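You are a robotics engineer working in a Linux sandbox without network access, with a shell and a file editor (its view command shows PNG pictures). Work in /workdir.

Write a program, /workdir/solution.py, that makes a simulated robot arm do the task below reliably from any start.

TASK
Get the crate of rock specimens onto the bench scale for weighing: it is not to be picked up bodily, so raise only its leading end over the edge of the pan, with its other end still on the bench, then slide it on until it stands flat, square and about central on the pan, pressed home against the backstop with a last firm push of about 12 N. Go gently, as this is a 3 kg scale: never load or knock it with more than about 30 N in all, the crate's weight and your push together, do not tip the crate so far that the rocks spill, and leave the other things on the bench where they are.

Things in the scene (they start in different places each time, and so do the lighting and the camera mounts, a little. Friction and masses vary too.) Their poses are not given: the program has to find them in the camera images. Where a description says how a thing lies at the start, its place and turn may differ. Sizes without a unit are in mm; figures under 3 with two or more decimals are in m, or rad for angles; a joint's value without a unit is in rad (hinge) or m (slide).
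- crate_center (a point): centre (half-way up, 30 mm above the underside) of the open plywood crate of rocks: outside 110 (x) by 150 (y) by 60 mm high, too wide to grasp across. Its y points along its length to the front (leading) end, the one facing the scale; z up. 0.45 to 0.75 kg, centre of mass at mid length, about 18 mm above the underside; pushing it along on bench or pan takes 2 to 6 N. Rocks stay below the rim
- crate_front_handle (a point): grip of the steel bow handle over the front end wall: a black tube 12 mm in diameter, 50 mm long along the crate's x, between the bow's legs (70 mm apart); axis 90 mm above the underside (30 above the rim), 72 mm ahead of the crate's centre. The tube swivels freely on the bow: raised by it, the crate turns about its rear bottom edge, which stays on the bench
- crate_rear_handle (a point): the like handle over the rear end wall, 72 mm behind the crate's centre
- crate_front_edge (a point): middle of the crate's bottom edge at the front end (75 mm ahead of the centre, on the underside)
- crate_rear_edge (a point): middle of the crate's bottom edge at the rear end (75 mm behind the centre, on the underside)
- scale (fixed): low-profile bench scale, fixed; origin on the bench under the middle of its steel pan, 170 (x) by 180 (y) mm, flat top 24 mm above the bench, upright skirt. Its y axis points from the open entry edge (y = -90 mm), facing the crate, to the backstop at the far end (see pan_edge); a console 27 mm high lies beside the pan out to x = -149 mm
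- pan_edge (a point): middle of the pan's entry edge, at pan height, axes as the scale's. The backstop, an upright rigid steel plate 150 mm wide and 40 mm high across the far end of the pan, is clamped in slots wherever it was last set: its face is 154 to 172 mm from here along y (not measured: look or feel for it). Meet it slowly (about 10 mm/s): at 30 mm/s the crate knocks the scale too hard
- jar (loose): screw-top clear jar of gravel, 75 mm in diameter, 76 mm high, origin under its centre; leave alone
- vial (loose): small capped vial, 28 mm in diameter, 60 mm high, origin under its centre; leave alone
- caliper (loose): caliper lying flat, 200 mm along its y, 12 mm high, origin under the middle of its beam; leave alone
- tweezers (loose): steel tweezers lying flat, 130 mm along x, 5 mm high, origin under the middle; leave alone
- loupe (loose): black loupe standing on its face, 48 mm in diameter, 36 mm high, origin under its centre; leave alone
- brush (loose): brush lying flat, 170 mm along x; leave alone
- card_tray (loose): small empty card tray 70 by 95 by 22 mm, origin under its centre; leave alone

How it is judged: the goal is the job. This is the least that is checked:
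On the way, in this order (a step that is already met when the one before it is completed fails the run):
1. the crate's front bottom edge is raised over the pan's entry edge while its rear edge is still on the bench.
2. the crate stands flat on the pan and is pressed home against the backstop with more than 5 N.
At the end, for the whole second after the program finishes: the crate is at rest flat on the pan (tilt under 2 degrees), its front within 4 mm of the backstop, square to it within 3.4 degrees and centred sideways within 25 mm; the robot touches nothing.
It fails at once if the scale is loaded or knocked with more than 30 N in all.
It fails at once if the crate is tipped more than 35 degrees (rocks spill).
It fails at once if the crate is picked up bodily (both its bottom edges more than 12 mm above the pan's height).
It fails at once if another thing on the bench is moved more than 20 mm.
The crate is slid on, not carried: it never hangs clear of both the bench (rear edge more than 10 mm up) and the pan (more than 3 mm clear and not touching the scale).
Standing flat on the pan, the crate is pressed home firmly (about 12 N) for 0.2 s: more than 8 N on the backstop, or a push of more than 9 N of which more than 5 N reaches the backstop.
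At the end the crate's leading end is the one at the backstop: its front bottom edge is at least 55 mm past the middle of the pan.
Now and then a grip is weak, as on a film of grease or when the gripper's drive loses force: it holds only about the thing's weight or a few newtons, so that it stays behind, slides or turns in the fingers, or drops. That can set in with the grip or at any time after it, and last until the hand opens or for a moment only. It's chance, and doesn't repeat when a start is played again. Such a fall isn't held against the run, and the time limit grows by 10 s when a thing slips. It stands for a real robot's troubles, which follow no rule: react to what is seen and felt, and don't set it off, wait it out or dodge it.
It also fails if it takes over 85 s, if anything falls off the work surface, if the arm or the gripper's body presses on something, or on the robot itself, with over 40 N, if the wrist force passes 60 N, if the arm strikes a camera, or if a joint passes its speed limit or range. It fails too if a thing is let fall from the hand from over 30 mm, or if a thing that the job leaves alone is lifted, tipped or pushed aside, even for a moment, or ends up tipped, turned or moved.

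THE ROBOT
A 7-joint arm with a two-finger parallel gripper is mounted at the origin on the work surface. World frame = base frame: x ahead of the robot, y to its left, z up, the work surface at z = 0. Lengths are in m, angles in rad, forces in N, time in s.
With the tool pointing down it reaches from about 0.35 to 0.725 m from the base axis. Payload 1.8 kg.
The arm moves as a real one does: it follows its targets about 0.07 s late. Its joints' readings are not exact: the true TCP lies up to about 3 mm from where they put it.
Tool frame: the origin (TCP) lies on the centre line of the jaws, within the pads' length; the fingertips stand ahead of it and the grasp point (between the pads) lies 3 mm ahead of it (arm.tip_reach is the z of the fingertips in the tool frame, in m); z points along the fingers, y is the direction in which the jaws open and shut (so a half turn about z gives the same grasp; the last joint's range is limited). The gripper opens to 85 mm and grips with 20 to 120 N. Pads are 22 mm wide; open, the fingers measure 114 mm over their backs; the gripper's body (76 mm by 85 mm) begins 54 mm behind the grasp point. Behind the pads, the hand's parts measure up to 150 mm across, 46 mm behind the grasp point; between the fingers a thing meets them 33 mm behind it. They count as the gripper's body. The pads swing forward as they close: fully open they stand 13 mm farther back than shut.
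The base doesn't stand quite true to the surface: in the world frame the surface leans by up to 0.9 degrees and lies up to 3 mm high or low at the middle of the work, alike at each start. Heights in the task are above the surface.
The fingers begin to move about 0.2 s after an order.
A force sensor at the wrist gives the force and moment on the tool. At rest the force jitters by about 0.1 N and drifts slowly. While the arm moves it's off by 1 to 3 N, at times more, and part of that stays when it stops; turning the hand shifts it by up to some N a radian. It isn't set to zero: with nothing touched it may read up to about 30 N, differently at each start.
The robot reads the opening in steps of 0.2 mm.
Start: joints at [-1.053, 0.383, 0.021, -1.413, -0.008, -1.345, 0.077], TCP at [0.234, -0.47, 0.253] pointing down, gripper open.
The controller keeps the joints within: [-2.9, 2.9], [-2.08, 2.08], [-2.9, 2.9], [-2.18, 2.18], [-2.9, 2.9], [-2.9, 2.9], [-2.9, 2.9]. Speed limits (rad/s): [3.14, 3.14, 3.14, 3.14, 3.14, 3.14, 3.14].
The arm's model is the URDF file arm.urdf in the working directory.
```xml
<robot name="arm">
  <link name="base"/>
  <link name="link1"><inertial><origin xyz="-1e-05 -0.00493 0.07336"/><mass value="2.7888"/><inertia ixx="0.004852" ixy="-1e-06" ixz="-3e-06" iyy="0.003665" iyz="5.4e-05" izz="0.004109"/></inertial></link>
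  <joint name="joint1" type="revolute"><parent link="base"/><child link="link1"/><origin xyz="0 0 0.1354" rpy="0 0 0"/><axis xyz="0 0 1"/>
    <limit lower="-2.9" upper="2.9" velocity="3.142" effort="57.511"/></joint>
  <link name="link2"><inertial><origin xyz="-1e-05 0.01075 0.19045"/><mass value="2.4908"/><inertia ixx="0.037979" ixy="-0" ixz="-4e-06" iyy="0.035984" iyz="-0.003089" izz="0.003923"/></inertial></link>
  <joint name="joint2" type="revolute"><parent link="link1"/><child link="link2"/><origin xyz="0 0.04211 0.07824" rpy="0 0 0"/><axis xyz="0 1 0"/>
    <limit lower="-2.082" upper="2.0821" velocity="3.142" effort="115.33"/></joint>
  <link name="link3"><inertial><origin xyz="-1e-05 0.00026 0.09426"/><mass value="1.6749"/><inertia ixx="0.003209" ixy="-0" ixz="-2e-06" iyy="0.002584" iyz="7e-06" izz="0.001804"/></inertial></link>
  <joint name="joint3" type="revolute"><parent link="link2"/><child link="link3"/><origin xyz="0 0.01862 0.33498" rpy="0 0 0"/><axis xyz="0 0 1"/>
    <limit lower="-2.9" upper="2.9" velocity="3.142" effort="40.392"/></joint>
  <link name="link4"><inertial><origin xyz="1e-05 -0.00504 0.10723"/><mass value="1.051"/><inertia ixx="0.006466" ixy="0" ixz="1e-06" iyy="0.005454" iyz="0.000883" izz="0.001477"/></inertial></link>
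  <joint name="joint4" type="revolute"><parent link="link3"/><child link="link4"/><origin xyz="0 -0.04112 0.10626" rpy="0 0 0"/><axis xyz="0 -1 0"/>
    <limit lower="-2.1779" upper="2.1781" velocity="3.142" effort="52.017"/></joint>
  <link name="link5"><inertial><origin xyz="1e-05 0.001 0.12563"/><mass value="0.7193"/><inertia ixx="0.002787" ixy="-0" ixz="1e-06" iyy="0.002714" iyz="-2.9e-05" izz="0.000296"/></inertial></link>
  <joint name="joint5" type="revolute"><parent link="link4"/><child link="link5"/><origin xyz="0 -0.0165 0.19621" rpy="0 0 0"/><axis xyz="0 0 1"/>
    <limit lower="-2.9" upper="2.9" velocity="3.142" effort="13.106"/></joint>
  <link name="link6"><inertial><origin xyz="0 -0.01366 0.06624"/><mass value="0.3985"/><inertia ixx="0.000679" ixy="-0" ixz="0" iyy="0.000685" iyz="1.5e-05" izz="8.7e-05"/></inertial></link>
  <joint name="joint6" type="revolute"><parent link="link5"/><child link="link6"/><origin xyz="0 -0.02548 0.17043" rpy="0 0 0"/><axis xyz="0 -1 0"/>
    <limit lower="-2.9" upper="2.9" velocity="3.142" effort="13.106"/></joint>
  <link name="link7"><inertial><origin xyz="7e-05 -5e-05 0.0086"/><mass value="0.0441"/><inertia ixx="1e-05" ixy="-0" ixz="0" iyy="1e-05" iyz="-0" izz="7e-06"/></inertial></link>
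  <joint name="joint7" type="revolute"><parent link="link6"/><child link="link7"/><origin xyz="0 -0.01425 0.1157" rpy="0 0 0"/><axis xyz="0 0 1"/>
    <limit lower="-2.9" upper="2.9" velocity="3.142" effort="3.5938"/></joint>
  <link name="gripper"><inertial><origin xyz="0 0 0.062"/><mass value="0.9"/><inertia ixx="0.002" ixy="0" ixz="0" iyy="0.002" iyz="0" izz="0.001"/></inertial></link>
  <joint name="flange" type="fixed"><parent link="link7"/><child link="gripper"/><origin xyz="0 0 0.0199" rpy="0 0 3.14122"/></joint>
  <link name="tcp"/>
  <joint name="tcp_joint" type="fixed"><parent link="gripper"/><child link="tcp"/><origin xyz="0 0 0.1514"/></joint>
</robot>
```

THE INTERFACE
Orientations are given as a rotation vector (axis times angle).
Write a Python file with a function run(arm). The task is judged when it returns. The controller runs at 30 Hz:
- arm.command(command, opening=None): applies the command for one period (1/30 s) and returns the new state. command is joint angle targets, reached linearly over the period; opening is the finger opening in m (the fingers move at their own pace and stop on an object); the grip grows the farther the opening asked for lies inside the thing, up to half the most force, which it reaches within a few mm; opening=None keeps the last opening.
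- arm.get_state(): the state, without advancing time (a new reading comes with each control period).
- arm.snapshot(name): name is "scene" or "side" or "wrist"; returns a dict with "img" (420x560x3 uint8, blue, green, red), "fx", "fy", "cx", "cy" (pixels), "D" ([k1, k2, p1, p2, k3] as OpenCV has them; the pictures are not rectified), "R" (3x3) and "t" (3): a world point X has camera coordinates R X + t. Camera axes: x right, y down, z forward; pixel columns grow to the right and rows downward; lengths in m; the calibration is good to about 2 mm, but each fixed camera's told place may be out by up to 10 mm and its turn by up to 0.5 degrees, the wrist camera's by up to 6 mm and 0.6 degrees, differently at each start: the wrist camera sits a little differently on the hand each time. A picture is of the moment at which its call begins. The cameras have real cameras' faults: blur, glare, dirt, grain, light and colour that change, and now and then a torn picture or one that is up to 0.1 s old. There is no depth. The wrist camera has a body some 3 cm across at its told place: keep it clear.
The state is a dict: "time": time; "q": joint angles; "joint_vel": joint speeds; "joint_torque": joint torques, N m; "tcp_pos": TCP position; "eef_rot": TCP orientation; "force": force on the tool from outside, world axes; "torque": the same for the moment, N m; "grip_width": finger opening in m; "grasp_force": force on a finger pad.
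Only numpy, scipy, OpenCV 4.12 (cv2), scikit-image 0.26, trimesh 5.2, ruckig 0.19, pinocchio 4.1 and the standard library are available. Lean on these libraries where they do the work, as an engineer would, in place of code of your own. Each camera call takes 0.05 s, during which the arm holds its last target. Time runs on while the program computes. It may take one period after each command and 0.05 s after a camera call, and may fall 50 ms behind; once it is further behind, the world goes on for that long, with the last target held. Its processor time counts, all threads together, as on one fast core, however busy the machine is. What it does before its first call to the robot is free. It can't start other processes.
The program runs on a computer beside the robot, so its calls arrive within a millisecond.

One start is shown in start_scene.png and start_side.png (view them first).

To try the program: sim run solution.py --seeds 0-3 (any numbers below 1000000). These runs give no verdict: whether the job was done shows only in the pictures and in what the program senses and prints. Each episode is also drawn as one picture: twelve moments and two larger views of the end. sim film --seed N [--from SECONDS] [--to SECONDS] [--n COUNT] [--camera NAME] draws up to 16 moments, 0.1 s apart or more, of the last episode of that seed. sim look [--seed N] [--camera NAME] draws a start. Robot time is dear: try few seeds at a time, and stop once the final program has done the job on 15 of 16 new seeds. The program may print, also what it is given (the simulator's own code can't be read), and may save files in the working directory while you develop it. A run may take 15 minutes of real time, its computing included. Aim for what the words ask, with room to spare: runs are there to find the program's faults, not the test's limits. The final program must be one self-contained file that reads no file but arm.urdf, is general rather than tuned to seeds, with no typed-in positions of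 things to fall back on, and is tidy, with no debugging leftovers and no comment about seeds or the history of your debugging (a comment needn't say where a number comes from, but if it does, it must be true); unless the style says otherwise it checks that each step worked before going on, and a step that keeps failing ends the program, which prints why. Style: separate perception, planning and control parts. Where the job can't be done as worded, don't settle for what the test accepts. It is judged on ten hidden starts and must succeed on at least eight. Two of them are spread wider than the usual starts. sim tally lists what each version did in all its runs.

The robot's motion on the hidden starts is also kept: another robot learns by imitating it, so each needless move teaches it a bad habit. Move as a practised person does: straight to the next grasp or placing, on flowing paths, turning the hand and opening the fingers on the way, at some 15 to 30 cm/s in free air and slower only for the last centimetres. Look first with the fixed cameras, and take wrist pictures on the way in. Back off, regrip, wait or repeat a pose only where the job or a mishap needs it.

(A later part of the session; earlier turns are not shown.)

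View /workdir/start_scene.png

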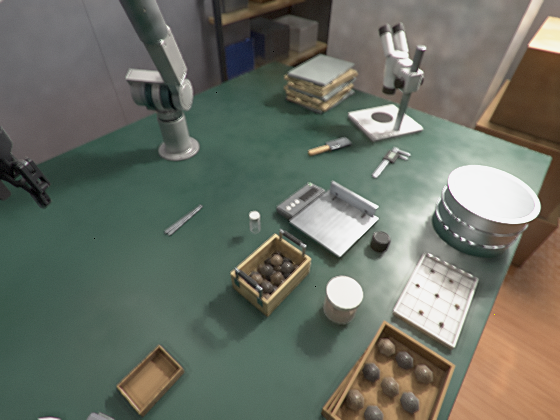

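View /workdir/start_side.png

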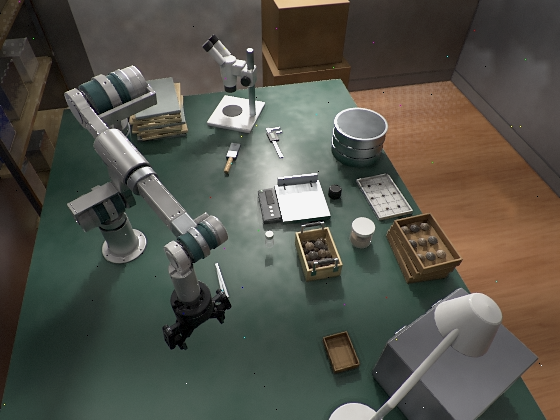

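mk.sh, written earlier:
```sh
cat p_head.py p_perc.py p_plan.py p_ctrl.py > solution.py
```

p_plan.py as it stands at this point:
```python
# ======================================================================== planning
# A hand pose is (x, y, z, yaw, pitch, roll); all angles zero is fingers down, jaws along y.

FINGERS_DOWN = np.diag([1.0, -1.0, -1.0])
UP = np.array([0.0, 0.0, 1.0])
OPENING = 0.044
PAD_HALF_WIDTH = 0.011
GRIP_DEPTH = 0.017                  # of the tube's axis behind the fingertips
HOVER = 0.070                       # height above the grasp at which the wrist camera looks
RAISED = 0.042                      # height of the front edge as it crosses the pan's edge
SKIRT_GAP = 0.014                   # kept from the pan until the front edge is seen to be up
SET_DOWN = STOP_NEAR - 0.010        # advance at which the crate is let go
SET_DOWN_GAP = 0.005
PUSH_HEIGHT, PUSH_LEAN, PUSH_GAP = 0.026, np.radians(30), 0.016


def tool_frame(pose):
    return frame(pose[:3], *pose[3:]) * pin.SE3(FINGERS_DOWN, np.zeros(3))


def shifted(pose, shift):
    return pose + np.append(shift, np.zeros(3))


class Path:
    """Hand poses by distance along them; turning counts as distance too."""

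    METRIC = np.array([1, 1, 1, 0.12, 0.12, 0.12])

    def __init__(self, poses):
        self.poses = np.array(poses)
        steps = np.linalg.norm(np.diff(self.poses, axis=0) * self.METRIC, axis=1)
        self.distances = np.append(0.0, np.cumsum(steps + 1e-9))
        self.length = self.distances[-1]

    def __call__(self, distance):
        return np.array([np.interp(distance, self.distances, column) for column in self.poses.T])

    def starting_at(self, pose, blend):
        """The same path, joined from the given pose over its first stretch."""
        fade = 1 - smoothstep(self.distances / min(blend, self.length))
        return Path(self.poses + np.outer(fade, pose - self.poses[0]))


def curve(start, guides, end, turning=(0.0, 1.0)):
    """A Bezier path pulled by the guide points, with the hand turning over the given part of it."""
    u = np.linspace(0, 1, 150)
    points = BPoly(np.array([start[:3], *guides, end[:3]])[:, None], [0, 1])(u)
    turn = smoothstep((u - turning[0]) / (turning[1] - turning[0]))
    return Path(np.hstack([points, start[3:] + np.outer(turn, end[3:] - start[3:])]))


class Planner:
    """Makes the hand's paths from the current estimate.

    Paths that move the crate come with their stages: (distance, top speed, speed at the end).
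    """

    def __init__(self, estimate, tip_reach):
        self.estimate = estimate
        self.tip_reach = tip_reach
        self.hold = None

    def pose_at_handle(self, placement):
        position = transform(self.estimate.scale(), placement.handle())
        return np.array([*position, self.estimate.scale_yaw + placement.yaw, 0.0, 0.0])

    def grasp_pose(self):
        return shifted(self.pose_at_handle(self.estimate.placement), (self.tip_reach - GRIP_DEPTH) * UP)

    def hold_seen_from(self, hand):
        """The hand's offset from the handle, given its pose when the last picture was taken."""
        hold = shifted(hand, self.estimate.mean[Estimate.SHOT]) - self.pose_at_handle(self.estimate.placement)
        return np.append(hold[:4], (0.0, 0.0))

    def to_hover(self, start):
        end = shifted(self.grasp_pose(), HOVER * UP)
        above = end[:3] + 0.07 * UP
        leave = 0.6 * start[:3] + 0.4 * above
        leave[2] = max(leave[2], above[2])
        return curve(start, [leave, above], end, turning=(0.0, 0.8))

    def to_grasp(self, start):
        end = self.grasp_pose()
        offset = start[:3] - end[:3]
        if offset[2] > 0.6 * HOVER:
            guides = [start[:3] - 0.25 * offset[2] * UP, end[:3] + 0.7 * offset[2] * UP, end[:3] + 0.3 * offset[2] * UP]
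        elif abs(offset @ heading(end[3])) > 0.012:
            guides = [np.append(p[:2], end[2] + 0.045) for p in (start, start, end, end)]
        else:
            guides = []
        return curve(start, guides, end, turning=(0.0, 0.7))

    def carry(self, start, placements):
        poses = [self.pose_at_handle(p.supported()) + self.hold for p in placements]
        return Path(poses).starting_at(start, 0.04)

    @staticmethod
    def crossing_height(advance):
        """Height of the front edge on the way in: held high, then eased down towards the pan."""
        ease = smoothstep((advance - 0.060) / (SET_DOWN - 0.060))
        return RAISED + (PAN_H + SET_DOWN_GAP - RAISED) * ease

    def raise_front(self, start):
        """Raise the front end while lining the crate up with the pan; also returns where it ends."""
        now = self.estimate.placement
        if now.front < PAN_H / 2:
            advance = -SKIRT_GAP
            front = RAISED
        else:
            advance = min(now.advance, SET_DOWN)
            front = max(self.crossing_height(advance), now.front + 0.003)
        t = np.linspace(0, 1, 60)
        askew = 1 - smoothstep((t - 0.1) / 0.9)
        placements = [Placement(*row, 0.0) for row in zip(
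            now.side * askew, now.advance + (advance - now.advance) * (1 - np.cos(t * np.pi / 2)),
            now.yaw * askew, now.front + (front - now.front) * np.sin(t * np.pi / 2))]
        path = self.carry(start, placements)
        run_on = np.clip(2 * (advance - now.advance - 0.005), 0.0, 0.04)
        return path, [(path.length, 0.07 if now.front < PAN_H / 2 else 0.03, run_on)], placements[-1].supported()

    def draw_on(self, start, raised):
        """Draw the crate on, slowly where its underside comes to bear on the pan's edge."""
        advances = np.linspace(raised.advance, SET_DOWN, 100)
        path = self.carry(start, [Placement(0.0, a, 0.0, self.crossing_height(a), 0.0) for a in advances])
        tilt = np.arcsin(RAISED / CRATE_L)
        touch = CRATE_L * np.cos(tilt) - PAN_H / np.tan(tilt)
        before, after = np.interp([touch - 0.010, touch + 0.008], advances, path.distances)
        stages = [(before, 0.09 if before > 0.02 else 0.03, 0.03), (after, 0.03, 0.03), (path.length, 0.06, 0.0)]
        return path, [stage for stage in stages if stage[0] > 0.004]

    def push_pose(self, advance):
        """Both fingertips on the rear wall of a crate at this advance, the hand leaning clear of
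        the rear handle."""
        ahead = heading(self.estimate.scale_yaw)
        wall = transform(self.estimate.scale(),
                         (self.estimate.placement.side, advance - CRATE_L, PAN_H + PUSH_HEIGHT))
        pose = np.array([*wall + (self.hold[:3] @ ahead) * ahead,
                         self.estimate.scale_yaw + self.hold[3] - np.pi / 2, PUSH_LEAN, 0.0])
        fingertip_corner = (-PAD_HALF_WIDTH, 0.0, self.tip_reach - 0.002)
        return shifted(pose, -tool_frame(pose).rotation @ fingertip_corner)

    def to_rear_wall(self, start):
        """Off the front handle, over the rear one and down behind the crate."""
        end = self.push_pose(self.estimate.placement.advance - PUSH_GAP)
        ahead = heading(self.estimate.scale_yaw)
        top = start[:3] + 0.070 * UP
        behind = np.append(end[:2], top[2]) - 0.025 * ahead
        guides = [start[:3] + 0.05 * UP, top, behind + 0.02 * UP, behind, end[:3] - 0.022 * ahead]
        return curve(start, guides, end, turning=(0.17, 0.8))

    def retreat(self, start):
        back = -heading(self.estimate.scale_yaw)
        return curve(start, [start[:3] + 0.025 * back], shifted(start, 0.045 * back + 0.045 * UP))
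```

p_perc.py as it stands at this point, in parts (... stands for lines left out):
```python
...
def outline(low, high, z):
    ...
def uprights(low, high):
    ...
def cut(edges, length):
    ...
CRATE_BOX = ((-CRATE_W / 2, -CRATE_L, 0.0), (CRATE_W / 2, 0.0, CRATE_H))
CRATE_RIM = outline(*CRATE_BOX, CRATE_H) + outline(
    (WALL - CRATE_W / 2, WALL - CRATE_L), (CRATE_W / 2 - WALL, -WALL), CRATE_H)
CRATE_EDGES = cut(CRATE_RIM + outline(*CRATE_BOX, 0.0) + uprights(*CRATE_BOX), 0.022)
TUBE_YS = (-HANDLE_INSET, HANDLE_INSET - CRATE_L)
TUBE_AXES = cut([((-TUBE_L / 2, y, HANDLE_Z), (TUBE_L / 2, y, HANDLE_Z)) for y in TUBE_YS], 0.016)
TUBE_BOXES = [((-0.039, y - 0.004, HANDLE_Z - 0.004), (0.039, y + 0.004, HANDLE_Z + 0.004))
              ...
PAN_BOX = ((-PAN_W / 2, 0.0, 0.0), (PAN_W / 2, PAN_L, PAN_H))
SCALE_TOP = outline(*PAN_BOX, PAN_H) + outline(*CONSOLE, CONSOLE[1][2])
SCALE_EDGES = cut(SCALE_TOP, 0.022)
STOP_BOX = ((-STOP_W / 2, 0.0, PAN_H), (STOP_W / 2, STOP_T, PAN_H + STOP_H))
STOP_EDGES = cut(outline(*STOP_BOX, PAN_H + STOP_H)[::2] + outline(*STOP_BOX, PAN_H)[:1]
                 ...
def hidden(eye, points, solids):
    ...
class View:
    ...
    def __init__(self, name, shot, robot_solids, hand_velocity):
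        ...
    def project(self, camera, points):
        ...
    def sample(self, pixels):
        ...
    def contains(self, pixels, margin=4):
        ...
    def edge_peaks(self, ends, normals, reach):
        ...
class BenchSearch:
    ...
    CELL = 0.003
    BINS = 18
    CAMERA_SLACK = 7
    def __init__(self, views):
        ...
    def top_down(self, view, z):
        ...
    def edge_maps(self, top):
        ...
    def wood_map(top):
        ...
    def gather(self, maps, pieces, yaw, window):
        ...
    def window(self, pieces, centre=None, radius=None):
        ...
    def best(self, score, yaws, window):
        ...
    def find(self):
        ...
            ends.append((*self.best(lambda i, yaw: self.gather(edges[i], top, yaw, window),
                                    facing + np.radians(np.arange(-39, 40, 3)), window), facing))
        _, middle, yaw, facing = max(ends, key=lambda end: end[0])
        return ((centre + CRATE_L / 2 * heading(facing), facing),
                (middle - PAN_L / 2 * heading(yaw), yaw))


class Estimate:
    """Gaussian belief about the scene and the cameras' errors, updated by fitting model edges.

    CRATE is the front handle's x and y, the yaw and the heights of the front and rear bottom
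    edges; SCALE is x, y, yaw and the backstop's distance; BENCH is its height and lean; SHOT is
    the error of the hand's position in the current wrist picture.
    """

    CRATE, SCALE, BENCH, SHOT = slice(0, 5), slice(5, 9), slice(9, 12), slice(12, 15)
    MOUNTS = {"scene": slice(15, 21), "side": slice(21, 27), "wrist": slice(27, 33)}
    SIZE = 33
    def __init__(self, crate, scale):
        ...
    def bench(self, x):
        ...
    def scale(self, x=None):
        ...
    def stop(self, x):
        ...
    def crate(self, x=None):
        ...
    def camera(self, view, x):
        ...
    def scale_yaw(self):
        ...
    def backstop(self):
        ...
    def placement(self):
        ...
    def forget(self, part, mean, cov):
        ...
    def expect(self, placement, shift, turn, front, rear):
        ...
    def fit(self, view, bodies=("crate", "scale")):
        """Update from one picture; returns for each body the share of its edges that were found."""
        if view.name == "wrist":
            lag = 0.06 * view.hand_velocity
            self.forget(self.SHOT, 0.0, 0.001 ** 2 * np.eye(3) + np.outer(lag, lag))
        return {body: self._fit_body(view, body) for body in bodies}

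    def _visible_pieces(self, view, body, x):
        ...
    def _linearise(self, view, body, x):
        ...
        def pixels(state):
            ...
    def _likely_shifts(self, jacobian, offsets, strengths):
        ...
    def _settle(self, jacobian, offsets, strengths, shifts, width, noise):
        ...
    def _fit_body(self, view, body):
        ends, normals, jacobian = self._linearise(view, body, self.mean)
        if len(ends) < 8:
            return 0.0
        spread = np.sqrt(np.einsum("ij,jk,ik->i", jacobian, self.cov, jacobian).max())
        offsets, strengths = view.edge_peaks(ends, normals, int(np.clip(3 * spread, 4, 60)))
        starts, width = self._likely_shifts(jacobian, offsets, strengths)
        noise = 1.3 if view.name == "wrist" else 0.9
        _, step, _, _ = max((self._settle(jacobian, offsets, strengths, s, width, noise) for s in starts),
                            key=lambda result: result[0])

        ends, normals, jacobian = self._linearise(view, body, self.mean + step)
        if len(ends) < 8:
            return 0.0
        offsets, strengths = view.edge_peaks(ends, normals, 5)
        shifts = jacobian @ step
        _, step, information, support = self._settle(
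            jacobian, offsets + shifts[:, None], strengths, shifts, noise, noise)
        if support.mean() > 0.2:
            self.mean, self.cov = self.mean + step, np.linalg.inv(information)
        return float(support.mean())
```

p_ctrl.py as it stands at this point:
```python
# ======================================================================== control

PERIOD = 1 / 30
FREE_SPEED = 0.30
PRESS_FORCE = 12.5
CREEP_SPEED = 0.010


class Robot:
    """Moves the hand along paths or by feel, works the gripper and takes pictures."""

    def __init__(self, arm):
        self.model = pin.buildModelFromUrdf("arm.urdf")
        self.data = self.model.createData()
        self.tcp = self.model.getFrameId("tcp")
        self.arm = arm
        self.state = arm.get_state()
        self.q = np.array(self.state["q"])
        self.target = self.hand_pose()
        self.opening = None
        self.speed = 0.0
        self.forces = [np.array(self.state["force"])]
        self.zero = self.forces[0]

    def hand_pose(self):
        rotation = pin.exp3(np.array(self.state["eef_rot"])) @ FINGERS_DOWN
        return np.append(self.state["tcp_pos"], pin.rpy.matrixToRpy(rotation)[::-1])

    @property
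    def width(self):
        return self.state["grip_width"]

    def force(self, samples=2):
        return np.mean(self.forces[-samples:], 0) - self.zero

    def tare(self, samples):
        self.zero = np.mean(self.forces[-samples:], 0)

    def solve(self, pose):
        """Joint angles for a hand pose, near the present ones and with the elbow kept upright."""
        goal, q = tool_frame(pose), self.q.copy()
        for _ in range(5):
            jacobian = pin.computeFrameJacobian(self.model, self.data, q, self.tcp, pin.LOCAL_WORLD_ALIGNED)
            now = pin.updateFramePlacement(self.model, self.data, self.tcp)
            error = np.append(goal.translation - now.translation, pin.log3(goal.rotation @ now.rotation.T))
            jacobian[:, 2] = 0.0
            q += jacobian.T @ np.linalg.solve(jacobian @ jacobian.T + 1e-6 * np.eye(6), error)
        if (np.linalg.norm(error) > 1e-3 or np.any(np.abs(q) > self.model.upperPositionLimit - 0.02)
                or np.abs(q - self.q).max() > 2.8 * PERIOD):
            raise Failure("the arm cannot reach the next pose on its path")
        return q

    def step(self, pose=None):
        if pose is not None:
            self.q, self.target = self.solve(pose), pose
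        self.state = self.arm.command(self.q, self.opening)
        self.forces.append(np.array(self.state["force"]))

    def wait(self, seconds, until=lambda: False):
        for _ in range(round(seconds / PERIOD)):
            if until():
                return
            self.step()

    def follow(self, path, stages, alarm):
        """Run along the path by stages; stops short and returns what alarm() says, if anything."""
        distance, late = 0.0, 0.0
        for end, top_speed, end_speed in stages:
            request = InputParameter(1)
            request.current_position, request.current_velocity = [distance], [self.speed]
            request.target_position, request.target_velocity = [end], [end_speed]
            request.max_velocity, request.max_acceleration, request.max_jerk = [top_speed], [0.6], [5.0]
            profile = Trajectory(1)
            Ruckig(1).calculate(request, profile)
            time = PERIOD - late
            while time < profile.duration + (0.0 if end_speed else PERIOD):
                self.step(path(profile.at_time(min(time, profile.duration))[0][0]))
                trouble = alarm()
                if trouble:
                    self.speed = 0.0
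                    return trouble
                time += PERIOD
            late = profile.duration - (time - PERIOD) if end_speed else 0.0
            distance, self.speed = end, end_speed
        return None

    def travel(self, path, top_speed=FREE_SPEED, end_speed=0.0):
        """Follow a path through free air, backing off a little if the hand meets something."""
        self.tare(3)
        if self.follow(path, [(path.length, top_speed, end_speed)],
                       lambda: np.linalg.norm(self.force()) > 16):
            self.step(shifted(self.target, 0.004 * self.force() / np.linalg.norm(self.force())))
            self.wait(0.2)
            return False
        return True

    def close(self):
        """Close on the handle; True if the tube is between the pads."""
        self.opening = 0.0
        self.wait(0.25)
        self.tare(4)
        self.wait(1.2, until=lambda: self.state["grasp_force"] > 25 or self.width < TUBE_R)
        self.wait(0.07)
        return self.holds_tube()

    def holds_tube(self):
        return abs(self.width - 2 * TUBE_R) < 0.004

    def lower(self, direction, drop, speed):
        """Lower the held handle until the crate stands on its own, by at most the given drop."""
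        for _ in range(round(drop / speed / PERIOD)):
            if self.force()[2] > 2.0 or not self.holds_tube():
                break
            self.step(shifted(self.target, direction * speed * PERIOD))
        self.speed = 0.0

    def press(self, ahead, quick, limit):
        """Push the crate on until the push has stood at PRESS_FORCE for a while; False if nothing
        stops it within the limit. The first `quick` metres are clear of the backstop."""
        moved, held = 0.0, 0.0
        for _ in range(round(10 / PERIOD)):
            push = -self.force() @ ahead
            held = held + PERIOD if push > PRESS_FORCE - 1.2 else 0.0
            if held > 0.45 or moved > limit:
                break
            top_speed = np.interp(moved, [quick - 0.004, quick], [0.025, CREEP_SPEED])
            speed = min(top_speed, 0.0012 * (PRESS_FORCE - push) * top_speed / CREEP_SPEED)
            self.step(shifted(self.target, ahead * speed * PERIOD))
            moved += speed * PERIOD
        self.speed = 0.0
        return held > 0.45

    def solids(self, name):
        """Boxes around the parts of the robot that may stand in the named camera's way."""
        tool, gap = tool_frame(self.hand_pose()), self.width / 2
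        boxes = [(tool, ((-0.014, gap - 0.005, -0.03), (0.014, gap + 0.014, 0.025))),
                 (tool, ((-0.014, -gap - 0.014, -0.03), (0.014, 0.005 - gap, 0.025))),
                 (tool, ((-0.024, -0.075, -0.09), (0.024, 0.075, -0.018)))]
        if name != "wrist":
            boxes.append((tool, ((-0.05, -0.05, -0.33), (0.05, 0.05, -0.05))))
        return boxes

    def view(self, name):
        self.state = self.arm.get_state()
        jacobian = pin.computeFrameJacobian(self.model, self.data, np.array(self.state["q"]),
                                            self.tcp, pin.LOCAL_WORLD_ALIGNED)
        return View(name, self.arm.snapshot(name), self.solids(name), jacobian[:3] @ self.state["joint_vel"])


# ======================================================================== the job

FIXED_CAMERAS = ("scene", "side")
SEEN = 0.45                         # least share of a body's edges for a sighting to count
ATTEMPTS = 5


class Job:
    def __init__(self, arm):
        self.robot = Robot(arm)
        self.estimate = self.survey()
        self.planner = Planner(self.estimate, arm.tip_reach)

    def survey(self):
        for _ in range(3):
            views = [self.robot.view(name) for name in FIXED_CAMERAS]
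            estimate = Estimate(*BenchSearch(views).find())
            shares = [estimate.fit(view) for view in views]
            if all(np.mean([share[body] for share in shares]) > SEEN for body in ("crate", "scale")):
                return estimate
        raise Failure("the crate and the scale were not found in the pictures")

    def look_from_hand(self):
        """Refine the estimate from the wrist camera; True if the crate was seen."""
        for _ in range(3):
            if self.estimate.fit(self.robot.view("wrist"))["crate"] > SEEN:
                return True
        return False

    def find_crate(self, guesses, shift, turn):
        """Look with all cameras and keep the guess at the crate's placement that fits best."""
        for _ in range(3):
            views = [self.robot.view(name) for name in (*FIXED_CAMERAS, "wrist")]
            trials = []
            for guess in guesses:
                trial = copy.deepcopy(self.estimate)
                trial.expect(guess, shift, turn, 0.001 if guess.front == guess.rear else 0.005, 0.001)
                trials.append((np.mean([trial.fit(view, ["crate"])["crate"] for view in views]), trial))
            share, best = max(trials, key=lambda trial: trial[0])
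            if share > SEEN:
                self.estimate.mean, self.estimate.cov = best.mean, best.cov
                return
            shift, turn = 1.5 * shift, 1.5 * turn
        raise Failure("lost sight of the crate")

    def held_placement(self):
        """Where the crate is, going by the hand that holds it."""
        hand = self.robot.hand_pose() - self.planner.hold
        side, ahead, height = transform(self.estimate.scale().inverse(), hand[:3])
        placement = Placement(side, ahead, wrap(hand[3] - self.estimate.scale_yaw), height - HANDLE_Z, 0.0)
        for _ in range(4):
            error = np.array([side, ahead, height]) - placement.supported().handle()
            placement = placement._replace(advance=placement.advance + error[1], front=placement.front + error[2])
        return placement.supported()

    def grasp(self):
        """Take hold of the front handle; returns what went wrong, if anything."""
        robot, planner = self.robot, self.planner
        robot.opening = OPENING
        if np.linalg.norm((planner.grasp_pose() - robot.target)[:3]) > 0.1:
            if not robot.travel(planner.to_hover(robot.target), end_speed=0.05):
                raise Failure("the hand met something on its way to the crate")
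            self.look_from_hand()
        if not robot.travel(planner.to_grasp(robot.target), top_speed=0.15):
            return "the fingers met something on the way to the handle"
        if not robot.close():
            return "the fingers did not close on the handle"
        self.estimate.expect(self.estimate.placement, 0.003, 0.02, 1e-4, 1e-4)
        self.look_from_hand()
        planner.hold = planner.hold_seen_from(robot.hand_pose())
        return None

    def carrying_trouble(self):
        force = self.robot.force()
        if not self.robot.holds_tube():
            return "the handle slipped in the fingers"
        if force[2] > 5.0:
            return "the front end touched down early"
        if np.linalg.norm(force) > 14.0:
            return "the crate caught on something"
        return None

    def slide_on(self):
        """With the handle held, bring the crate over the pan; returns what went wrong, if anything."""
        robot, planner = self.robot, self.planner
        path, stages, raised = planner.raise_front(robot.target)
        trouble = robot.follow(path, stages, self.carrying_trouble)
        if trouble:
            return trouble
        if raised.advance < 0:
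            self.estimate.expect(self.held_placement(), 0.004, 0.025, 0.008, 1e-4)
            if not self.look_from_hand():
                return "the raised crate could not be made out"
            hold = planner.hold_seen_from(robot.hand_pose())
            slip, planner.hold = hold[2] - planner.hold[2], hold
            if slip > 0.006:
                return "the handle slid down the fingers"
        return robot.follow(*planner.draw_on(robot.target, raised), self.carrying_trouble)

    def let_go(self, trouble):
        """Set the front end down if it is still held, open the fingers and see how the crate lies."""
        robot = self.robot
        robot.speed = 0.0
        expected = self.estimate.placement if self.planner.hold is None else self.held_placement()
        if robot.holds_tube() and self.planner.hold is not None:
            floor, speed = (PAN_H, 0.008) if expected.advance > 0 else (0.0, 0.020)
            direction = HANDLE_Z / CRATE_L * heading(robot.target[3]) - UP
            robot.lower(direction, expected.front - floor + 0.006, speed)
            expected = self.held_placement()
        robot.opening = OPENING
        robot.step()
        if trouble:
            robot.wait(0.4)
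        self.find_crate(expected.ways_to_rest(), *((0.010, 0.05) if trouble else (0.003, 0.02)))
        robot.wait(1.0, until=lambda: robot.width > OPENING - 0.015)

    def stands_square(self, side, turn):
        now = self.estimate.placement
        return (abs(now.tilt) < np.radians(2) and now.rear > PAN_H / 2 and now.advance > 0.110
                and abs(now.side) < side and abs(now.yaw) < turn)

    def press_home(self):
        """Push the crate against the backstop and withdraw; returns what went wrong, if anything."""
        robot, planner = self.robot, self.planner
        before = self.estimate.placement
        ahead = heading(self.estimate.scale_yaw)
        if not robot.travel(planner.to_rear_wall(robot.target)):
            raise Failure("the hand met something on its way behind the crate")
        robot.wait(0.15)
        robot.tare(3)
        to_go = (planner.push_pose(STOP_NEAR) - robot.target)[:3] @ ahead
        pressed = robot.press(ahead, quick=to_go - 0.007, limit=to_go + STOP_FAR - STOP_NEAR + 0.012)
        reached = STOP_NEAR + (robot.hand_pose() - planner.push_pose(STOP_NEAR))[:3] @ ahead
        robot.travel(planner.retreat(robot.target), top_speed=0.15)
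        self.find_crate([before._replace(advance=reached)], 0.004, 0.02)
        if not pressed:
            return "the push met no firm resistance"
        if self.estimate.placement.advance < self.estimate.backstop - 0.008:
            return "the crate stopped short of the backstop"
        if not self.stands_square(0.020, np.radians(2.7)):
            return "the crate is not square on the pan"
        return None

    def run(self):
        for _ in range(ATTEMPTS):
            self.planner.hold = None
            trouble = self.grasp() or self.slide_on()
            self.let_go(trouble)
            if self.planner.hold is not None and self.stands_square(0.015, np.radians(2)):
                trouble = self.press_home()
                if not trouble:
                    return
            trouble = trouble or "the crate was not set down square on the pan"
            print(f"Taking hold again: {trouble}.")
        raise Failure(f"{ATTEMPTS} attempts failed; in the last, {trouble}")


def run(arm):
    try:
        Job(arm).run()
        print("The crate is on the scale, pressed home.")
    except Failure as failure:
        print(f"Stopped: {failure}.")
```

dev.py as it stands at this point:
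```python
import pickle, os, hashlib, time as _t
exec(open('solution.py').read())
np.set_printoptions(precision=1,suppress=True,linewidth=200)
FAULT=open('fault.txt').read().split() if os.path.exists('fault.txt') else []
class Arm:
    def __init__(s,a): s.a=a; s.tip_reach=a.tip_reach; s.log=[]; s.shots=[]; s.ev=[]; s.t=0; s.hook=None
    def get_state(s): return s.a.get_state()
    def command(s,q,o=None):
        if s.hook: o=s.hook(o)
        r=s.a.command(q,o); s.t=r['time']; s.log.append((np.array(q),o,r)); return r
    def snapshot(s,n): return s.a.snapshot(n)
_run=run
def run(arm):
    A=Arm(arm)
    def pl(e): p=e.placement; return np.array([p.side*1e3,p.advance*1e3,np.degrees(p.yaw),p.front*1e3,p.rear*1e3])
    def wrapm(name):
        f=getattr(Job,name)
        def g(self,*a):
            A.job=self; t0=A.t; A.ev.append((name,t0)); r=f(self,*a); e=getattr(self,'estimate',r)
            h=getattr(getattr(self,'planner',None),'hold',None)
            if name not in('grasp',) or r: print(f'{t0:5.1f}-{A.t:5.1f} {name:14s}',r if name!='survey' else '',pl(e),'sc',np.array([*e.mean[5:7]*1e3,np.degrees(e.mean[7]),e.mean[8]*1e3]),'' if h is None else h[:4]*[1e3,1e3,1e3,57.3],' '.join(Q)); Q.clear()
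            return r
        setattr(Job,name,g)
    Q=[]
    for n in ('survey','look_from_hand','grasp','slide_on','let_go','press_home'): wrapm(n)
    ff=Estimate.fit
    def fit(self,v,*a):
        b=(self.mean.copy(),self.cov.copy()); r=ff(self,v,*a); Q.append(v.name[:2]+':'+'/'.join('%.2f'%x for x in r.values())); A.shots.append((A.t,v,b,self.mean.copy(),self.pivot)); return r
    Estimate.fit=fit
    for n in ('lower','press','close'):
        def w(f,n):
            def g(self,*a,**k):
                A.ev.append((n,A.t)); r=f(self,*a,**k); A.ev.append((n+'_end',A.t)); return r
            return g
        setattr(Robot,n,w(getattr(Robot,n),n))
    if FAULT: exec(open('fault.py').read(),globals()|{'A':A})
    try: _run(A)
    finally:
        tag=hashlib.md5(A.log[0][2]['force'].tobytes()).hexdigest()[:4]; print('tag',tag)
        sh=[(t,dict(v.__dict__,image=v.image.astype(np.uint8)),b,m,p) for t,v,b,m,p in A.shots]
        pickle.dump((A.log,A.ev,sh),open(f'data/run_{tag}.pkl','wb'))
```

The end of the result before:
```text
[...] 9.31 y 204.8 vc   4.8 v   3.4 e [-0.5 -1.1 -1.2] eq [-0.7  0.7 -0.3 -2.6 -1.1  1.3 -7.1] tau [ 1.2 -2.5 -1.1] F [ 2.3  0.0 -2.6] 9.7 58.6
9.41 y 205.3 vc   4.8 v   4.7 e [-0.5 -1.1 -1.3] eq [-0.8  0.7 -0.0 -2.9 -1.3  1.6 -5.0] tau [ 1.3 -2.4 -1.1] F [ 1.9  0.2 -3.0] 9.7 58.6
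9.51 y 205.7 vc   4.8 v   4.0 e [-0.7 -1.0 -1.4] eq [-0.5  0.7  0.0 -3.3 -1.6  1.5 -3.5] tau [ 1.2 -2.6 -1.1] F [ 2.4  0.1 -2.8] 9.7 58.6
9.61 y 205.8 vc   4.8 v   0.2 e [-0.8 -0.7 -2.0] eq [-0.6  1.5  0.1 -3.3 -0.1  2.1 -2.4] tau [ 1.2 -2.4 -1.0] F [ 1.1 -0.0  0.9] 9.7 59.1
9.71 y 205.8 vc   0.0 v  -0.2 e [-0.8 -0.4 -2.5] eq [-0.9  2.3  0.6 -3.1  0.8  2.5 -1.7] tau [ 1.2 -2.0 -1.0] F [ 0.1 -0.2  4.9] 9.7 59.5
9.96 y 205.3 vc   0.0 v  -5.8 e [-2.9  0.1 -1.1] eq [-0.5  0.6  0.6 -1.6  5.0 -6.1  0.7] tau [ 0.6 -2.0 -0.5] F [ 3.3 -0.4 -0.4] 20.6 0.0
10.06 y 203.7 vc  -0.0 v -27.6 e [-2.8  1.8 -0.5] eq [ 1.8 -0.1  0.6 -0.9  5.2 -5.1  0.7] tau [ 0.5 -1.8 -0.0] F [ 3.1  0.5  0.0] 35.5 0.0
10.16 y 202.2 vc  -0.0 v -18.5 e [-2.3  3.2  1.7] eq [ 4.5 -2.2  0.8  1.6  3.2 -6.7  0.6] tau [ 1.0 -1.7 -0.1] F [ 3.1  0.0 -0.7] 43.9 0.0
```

```bash
cd /workdir; cat > ed1.py <<'E'
def sub(f,*prs):
    s=open(f).read()
    for a,b in zip(prs[::2],prs[1::2]):
        assert s.count(a)==1,(f,a,s.count(a)); s=s.replace(a,b)
    open(f,'w').write(s)
E
cat > e.py <<'E'
from ed1 import sub
sub('p_plan.py',
'''SET_DOWN = STOP_NEAR - 0.010        # advance at which the crate is let go
SET_DOWN_GAP = 0.005
''','''RUN_IN = 0.020                      # left to push, so that the arm's play is taken up on the way
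SET_DOWN_GAP = 0.005                # of the front edge over the pan, before it is lowered by feel
''',
'''    @staticmethod
    def crossing_height(advance):''','''    @property
    def set_down(self):
        """The advance at which the crate is let go, short of the backstop wherever that is."""
        return min(self.estimate.backstop - RUN_IN, STOP_NEAR - 0.008)

    def crossing_height(self, advance):''',
'(SET_DOWN - 0.060)','(self.set_down - 0.060)',
'min(now.advance, SET_DOWN)','min(now.advance, self.set_down)',
'raised.advance, SET_DOWN,','raised.advance, self.set_down,',
'np.clip(2 * (advance - now.advance - 0.005), 0.0, 0.04)','np.clip(3 * (advance - now.advance - 0.005), 0.0, 0.06)',
'0.09 if before > 0.02 else 0.03','0.07 if before > 0.02 else 0.03',
'stage[0] > 0.004]','stage[0] > 0.008 or stage[2] == 0]',
'''shifted(start, 0.045 * back + 0.045 * UP))''','''shifted(start, 0.035 * back + 0.060 * UP))''')
sub('p_perc.py',
'0.001 ** 2 * np.eye(3)','0.0015 ** 2 * np.eye(3)',
'''returns for each body the share of its edges that were found."""''','''returns for each body the share of its edges that were found,
        or None if it is all but hidden."""''',
'''        if len(ends) < 8:
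            return 0.0
        spread''','''        if len(ends) < 7:
            return None
        spread''',
'''        if len(ends) < 8:
            return 0.0
        offsets''','''        if len(ends) < 7:
            return None
        offsets''',
'''class Estimate:
''','''def mean_share(shares, body):
    """How much of a body's edges was found, over the pictures in which it can be seen."""
    seen = [share[body] for share in shares if share[body] is not None]
    return np.mean(seen) if seen else 0.0


class Estimate:
''')
s=open('p_ctrl.py').read()
a=s.index('    def press(self'); b=s.index('    def solids')
s=s[:a]+'''    def push_step(self, ahead, speed):
        """One period of pushing, giving way in height so as neither to lift nor to bear down."""
        force = self.force()
        rise = 0.0012 * (force[2] - 0.5) if -force @ ahead > 2.0 else 0.0
        self.step(shifted(self.target, (ahead * speed + np.clip(rise, -0.006, 0.006) * UP) * PERIOD))

    def press(self, ahead, gap, limit):
        """Close the gap to the crate, then creep on until the push has stood at PRESS_FORCE for a
        while; False if nothing stops the hand within the limit."""
        start, held = self.target[:3], 0.0
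        for _ in range(7):
            self.push_step(ahead, APPROACH_SPEED)
        self.tare(6)
        for _ in range(round(10 / PERIOD)):
            push = -self.force() @ ahead
            moved = (self.state["tcp_pos"] - start) @ ahead
            held = held + PERIOD if push > PRESS_FORCE - 1.2 else 0.0
            if held > PRESS_TIME or moved > limit:
                break
            top_speed = np.interp(moved, [gap - 0.007, gap - 0.003], [APPROACH_SPEED, CREEP_SPEED])
            self.push_step(ahead, min(top_speed, 0.003 * (PRESS_FORCE - push)))
        return held > PRESS_TIME

    def ease_off(self, ahead):
        for _ in range(round(1 / PERIOD)):
            self.push_step(ahead, -APPROACH_SPEED)
            if -self.force() @ ahead < 3.0:
                break
        self.speed = APPROACH_SPEED

'''+s[b:]
open('p_ctrl.py','w').write(s)
sub('p_ctrl.py',
'''PRESS_FORCE = 12.5
CREEP_SPEED = 0.010
''','''APPROACH_SPEED, CREEP_SPEED = 0.025, 0.009
PRESS_FORCE, PRESS_TIME = 12.5, 0.5
''',
'''near the present ones and with the elbow kept upright."""''','''as near as can be to the present ones."""''',
'''            jacobian[:, 2] = 0.0
''','',
'def follow(self, path, stages, alarm):','def follow(self, path, stages, alarm, jerk=1.2):',
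'[0.6], [5.0]','[0.6], [jerk]',
'''self.force()) > 16):''','''self.force()) > 16, jerk=3.5):''',
'abs(self.width - 2 * TUBE_R) < 0.004','TUBE_R < self.width < 2 * TUBE_R + 0.004',
'''all(np.mean([share[body] for share in shares]) > SEEN''','all(mean_share(shares, body) > SEEN',
'''self.estimate.fit(self.robot.view("wrist"))["crate"] > SEEN''','''mean_share([self.estimate.fit(self.robot.view("wrist"))], "crate") > SEEN''',
'''                trials.append((np.mean([trial.fit(view, ["crate"])["crate"] for view in views]), trial))
''','''                shares = [trial.fit(view, ("scale", "crate") if view.name == "wrist" else ("crate",))
                          for view in views]
                trials.append((mean_share(shares, "crate"), trial))
''',
'''planner.to_rear_wall(robot.target)):''','''planner.to_rear_wall(robot.target), end_speed=APPROACH_SPEED):''',
'''        robot.wait(0.15)
        robot.tare(3)
        to_go = (planner.push_pose(STOP_NEAR) - robot.target)[:3] @ ahead
        pressed = robot.press(ahead, quick=to_go - 0.007, limit=to_go + STOP_FAR - STOP_NEAR + 0.012)
''','''        pressed = robot.press(ahead, PUSH_GAP, limit=PUSH_GAP + STOP_FAR - before.advance + 0.015)
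''',
'''        robot.travel(planner.retreat''','''        robot.ease_off(ahead)
        robot.travel(planner.retreat''')
sub('dev.py',"'%.2f'%x for x","'%.2f'%(x or 0) for x")
E
python3 e.py; sh mk.sh; sim run dev.py --seeds 3-6
```

```text
seed 3: ran (20.28 s, 0.27 s of it while the program computed)
  peaks (forces smoothed over 0.04 s; joint_speed as a share of its limit): {'wrist_N': 11.74, 'joint_speed': 0.33}
  printed:
      0.0-  0.0 survey          [-13.9 -64.6  -7.4   0.    0. ] sc [567.7  62.1   1.1 165. ]  sc:0.72/0.71 si:0.76/0.74
      2.9-  2.9 look_from_hand True [-13.4 -63.6  -7.6   0.   -0. ] sc [566.6  60.1   1.2 163.5]  wr:0.85/0.80
      4.3-  4.3 look_from_hand True [-12.  -66.9  -7.8   0.   -0. ] sc [565.6  62.5   1.2 163.4]  wr:0.90/0.97
      5.5-  5.5 look_from_hand True [ -0.5 -17.7  -0.3  45.9  -0. ] sc [565.8  62.9   1.2 163.8] [-0.1  0.7  4.9  0.2] wr:0.88/0.69
      4.3-  9.2 slide_on       None [ -0.5 -17.7  -0.3  45.9  -0. ] sc [565.8  62.9   1.2 163.8] [-0.3  0.6  3.9  0.4] 
      9.2- 10.5 let_go         None [  0.  148.4  -0.3  24.1  23.2] sc [566.2  62.9   1.3 166.6] [-0.3  0.6  3.9  0.4] sc:0.70 si:0.70 wr:0.80/0.66
     10.5- 18.8 press_home     None [ -0.8 160.7  -0.3  24.5  23.2] sc [565.1  62.9   1.3 166.6] [-0.3  0.6  3.9  0.4] sc:0.70 si:0.69 wr:0.71/0.00
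    The crate is on the scale, pressed home.
    tag 9419
seed 4: ran (19.45 s, 0.27 s of it while the program computed)
  peaks (forces smoothed over 0.04 s; joint_speed as a share of its limit): {'wrist_N': 11.57, 'joint_speed': 0.35}
  printed:
      0.0-  0.0 survey          [ 16.  -68.3  -7.8   0.   -0. ] sc [512.2  -0.5  -8.  161.1]  sc:0.70/0.78 si:0.79/0.82
      2.7-  2.7 look_from_hand True [ 16.  -68.8  -7.8   0.   -0. ] sc [515.9  -0.9  -8.  160.2]  wr:0.78/0.92
      4.0-  4.0 look_from_hand True [ 17.9 -68.   -7.9   0.   -0. ] sc [514.8  -1.7  -8.  160.1]  wr:0.95/0.94
      5.3-  5.3 look_from_hand True [ -0.2 -17.4   0.   49.4   0. ] sc [515.   -0.7  -8.1 160.1] [-0.4 -0.3  5.8  0.2] wr:0.87/0.85
      4.0-  9.0 slide_on       None [ -0.2 -17.4   0.   49.4   0. ] sc [515.   -0.7  -8.1 160.1] [-0.1  2.8  1.2  0.2] 
      9.0-  9.7 let_go         None [ -1.1 142.9   0.   24.2  24.1] sc [515.4  -1.5  -8.1 159.9] [-0.1  2.8  1.2  0.2] sc:0.69 si:0.77 wr:0.87/0.67
      9.7- 18.0 press_home     None [ -1.  159.7   0.2  25.4  24.2] sc [515.5  -2.3  -8.1 159.9] [-0.1  2.8  1.2  0.2] sc:0.66 si:0.61 wr:0.70/0.96
    The crate is on the scale, pressed home.
    tag 77d9
seed 5: ran (20.3 s, 0.25 s of it while the program computed)
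  peaks (forces smoothed over 0.04 s; joint_speed as a share of its limit): {'wrist_N': 11.9, 'joint_speed': 0.35}
  printed:
      0.0-  0.0 survey          [-13.7 -68.  -10.    0.    0. ] sc [520.5 -15.8  -4.4 165.6]  sc:0.77/0.65 si:0.87/0.82
      2.6-  2.6 look_from_hand True [-11.6 -66.2 -10.   -0.    0. ] sc [521.9 -19.2  -4.9 167.1]  wr:0.85/0.74
      3.9-  3.9 look_from_hand True [-10.3 -68.6 -10.3   0.    0. ] sc [521.4 -18.1  -4.9 167. ]  wr:0.92/0.98
      5.2-  5.2 look_from_hand True [ -0.5 -20.4  -0.2  42.6   0. ] sc [521.7 -17.6  -4.9 166. ] [-0.2  0.9  5.2  0.4] wr:0.81/0.79
      3.9-  9.0 slide_on       None [ -0.5 -20.4  -0.2  42.6   0. ] sc [521.7 -17.6  -4.9 166. ] [-0.2  0.6  6.5  0.5] 
      9.0- 10.4 let_go         None [ -0.2 151.7  -0.1  23.6  23.8] sc [522.  -14.7  -4.8 167.2] [-0.2  0.6  6.5  0.5] sc:0.71 si:0.71 wr:0.78/0.40
     10.4- 18.9 press_home     None [ -0.  166.8  -0.   27.2  23.6] sc [520.6 -15.5  -4.8 167.2] [-0.2  0.6  6.5  0.5] sc:0.72 si:0.70 wr:0.76/0.00
    The crate is on the scale, pressed home.
    tag c323
seed 6: ran (20.52 s, 0.3 s of it while the program computed)
  peaks (forces smoothed over 0.04 s; joint_speed as a share of its limit): {'wrist_N': 12.04, 'joint_speed': 0.35}
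  printed:
      0.0-  0.0 survey          [ 35.3 -54.   -3.4  -0.    0. ] sc [459.5  85.6  -2.8 166.4]  sc:0.60/0.57 si:0.78/0.81
      2.9-  2.9 look_from_hand True [ 35.3 -56.9  -3.8  -0.    0. ] sc [457.2  83.9  -2.6 165.6]  wr:0.84/0.82
      4.3-  4.3 look_from_hand True [ 36.2 -57.3  -3.9  -0.    0. ] sc [456.6  84.2  -2.6 165.6]  wr:0.90/0.94
      5.6-  5.6 look_from_hand True [ -0.2 -19.4  -0.1  41.8   0. ] sc [456.6  84.   -2.6 165.6] [ 0.6 -1.   5.5  0.1] wr:0.84/0.81
      4.3-  9.3 slide_on       None [ -0.2 -19.4  -0.1  41.8   0. ] sc [456.6  84.   -2.6 165.6] [ 0.5 -1.   4.7 -0.1] 
      9.3- 10.7 let_go         None [  0.2 150.9  -0.3  24.1  22.9] sc [456.9  83.6  -2.5 167.1] [ 0.5 -1.   4.7 -0.1] sc:0.69 si:0.81 wr:0.81/0.71
     10.7- 19.1 press_home     None [ -1.  165.1  -0.5  21.3  23. ] sc [455.5  82.6  -2.5 167.1] [ 0.5 -1.   4.7 -0.1] sc:0.64 si:0.94 wr:0.67/0.00
    The crate is on the scale, pressed home.
    tag a3e6
seed 3 drawn, picture: /workdir/pics/film_24_3.png
seed 4 drawn, picture: /workdir/pics/film_24_4.png
seed 5 drawn, picture: /workdir/pics/film_24_5.png
seed 6 drawn, picture: /workdir/pics/film_24_6.png
4 run
```

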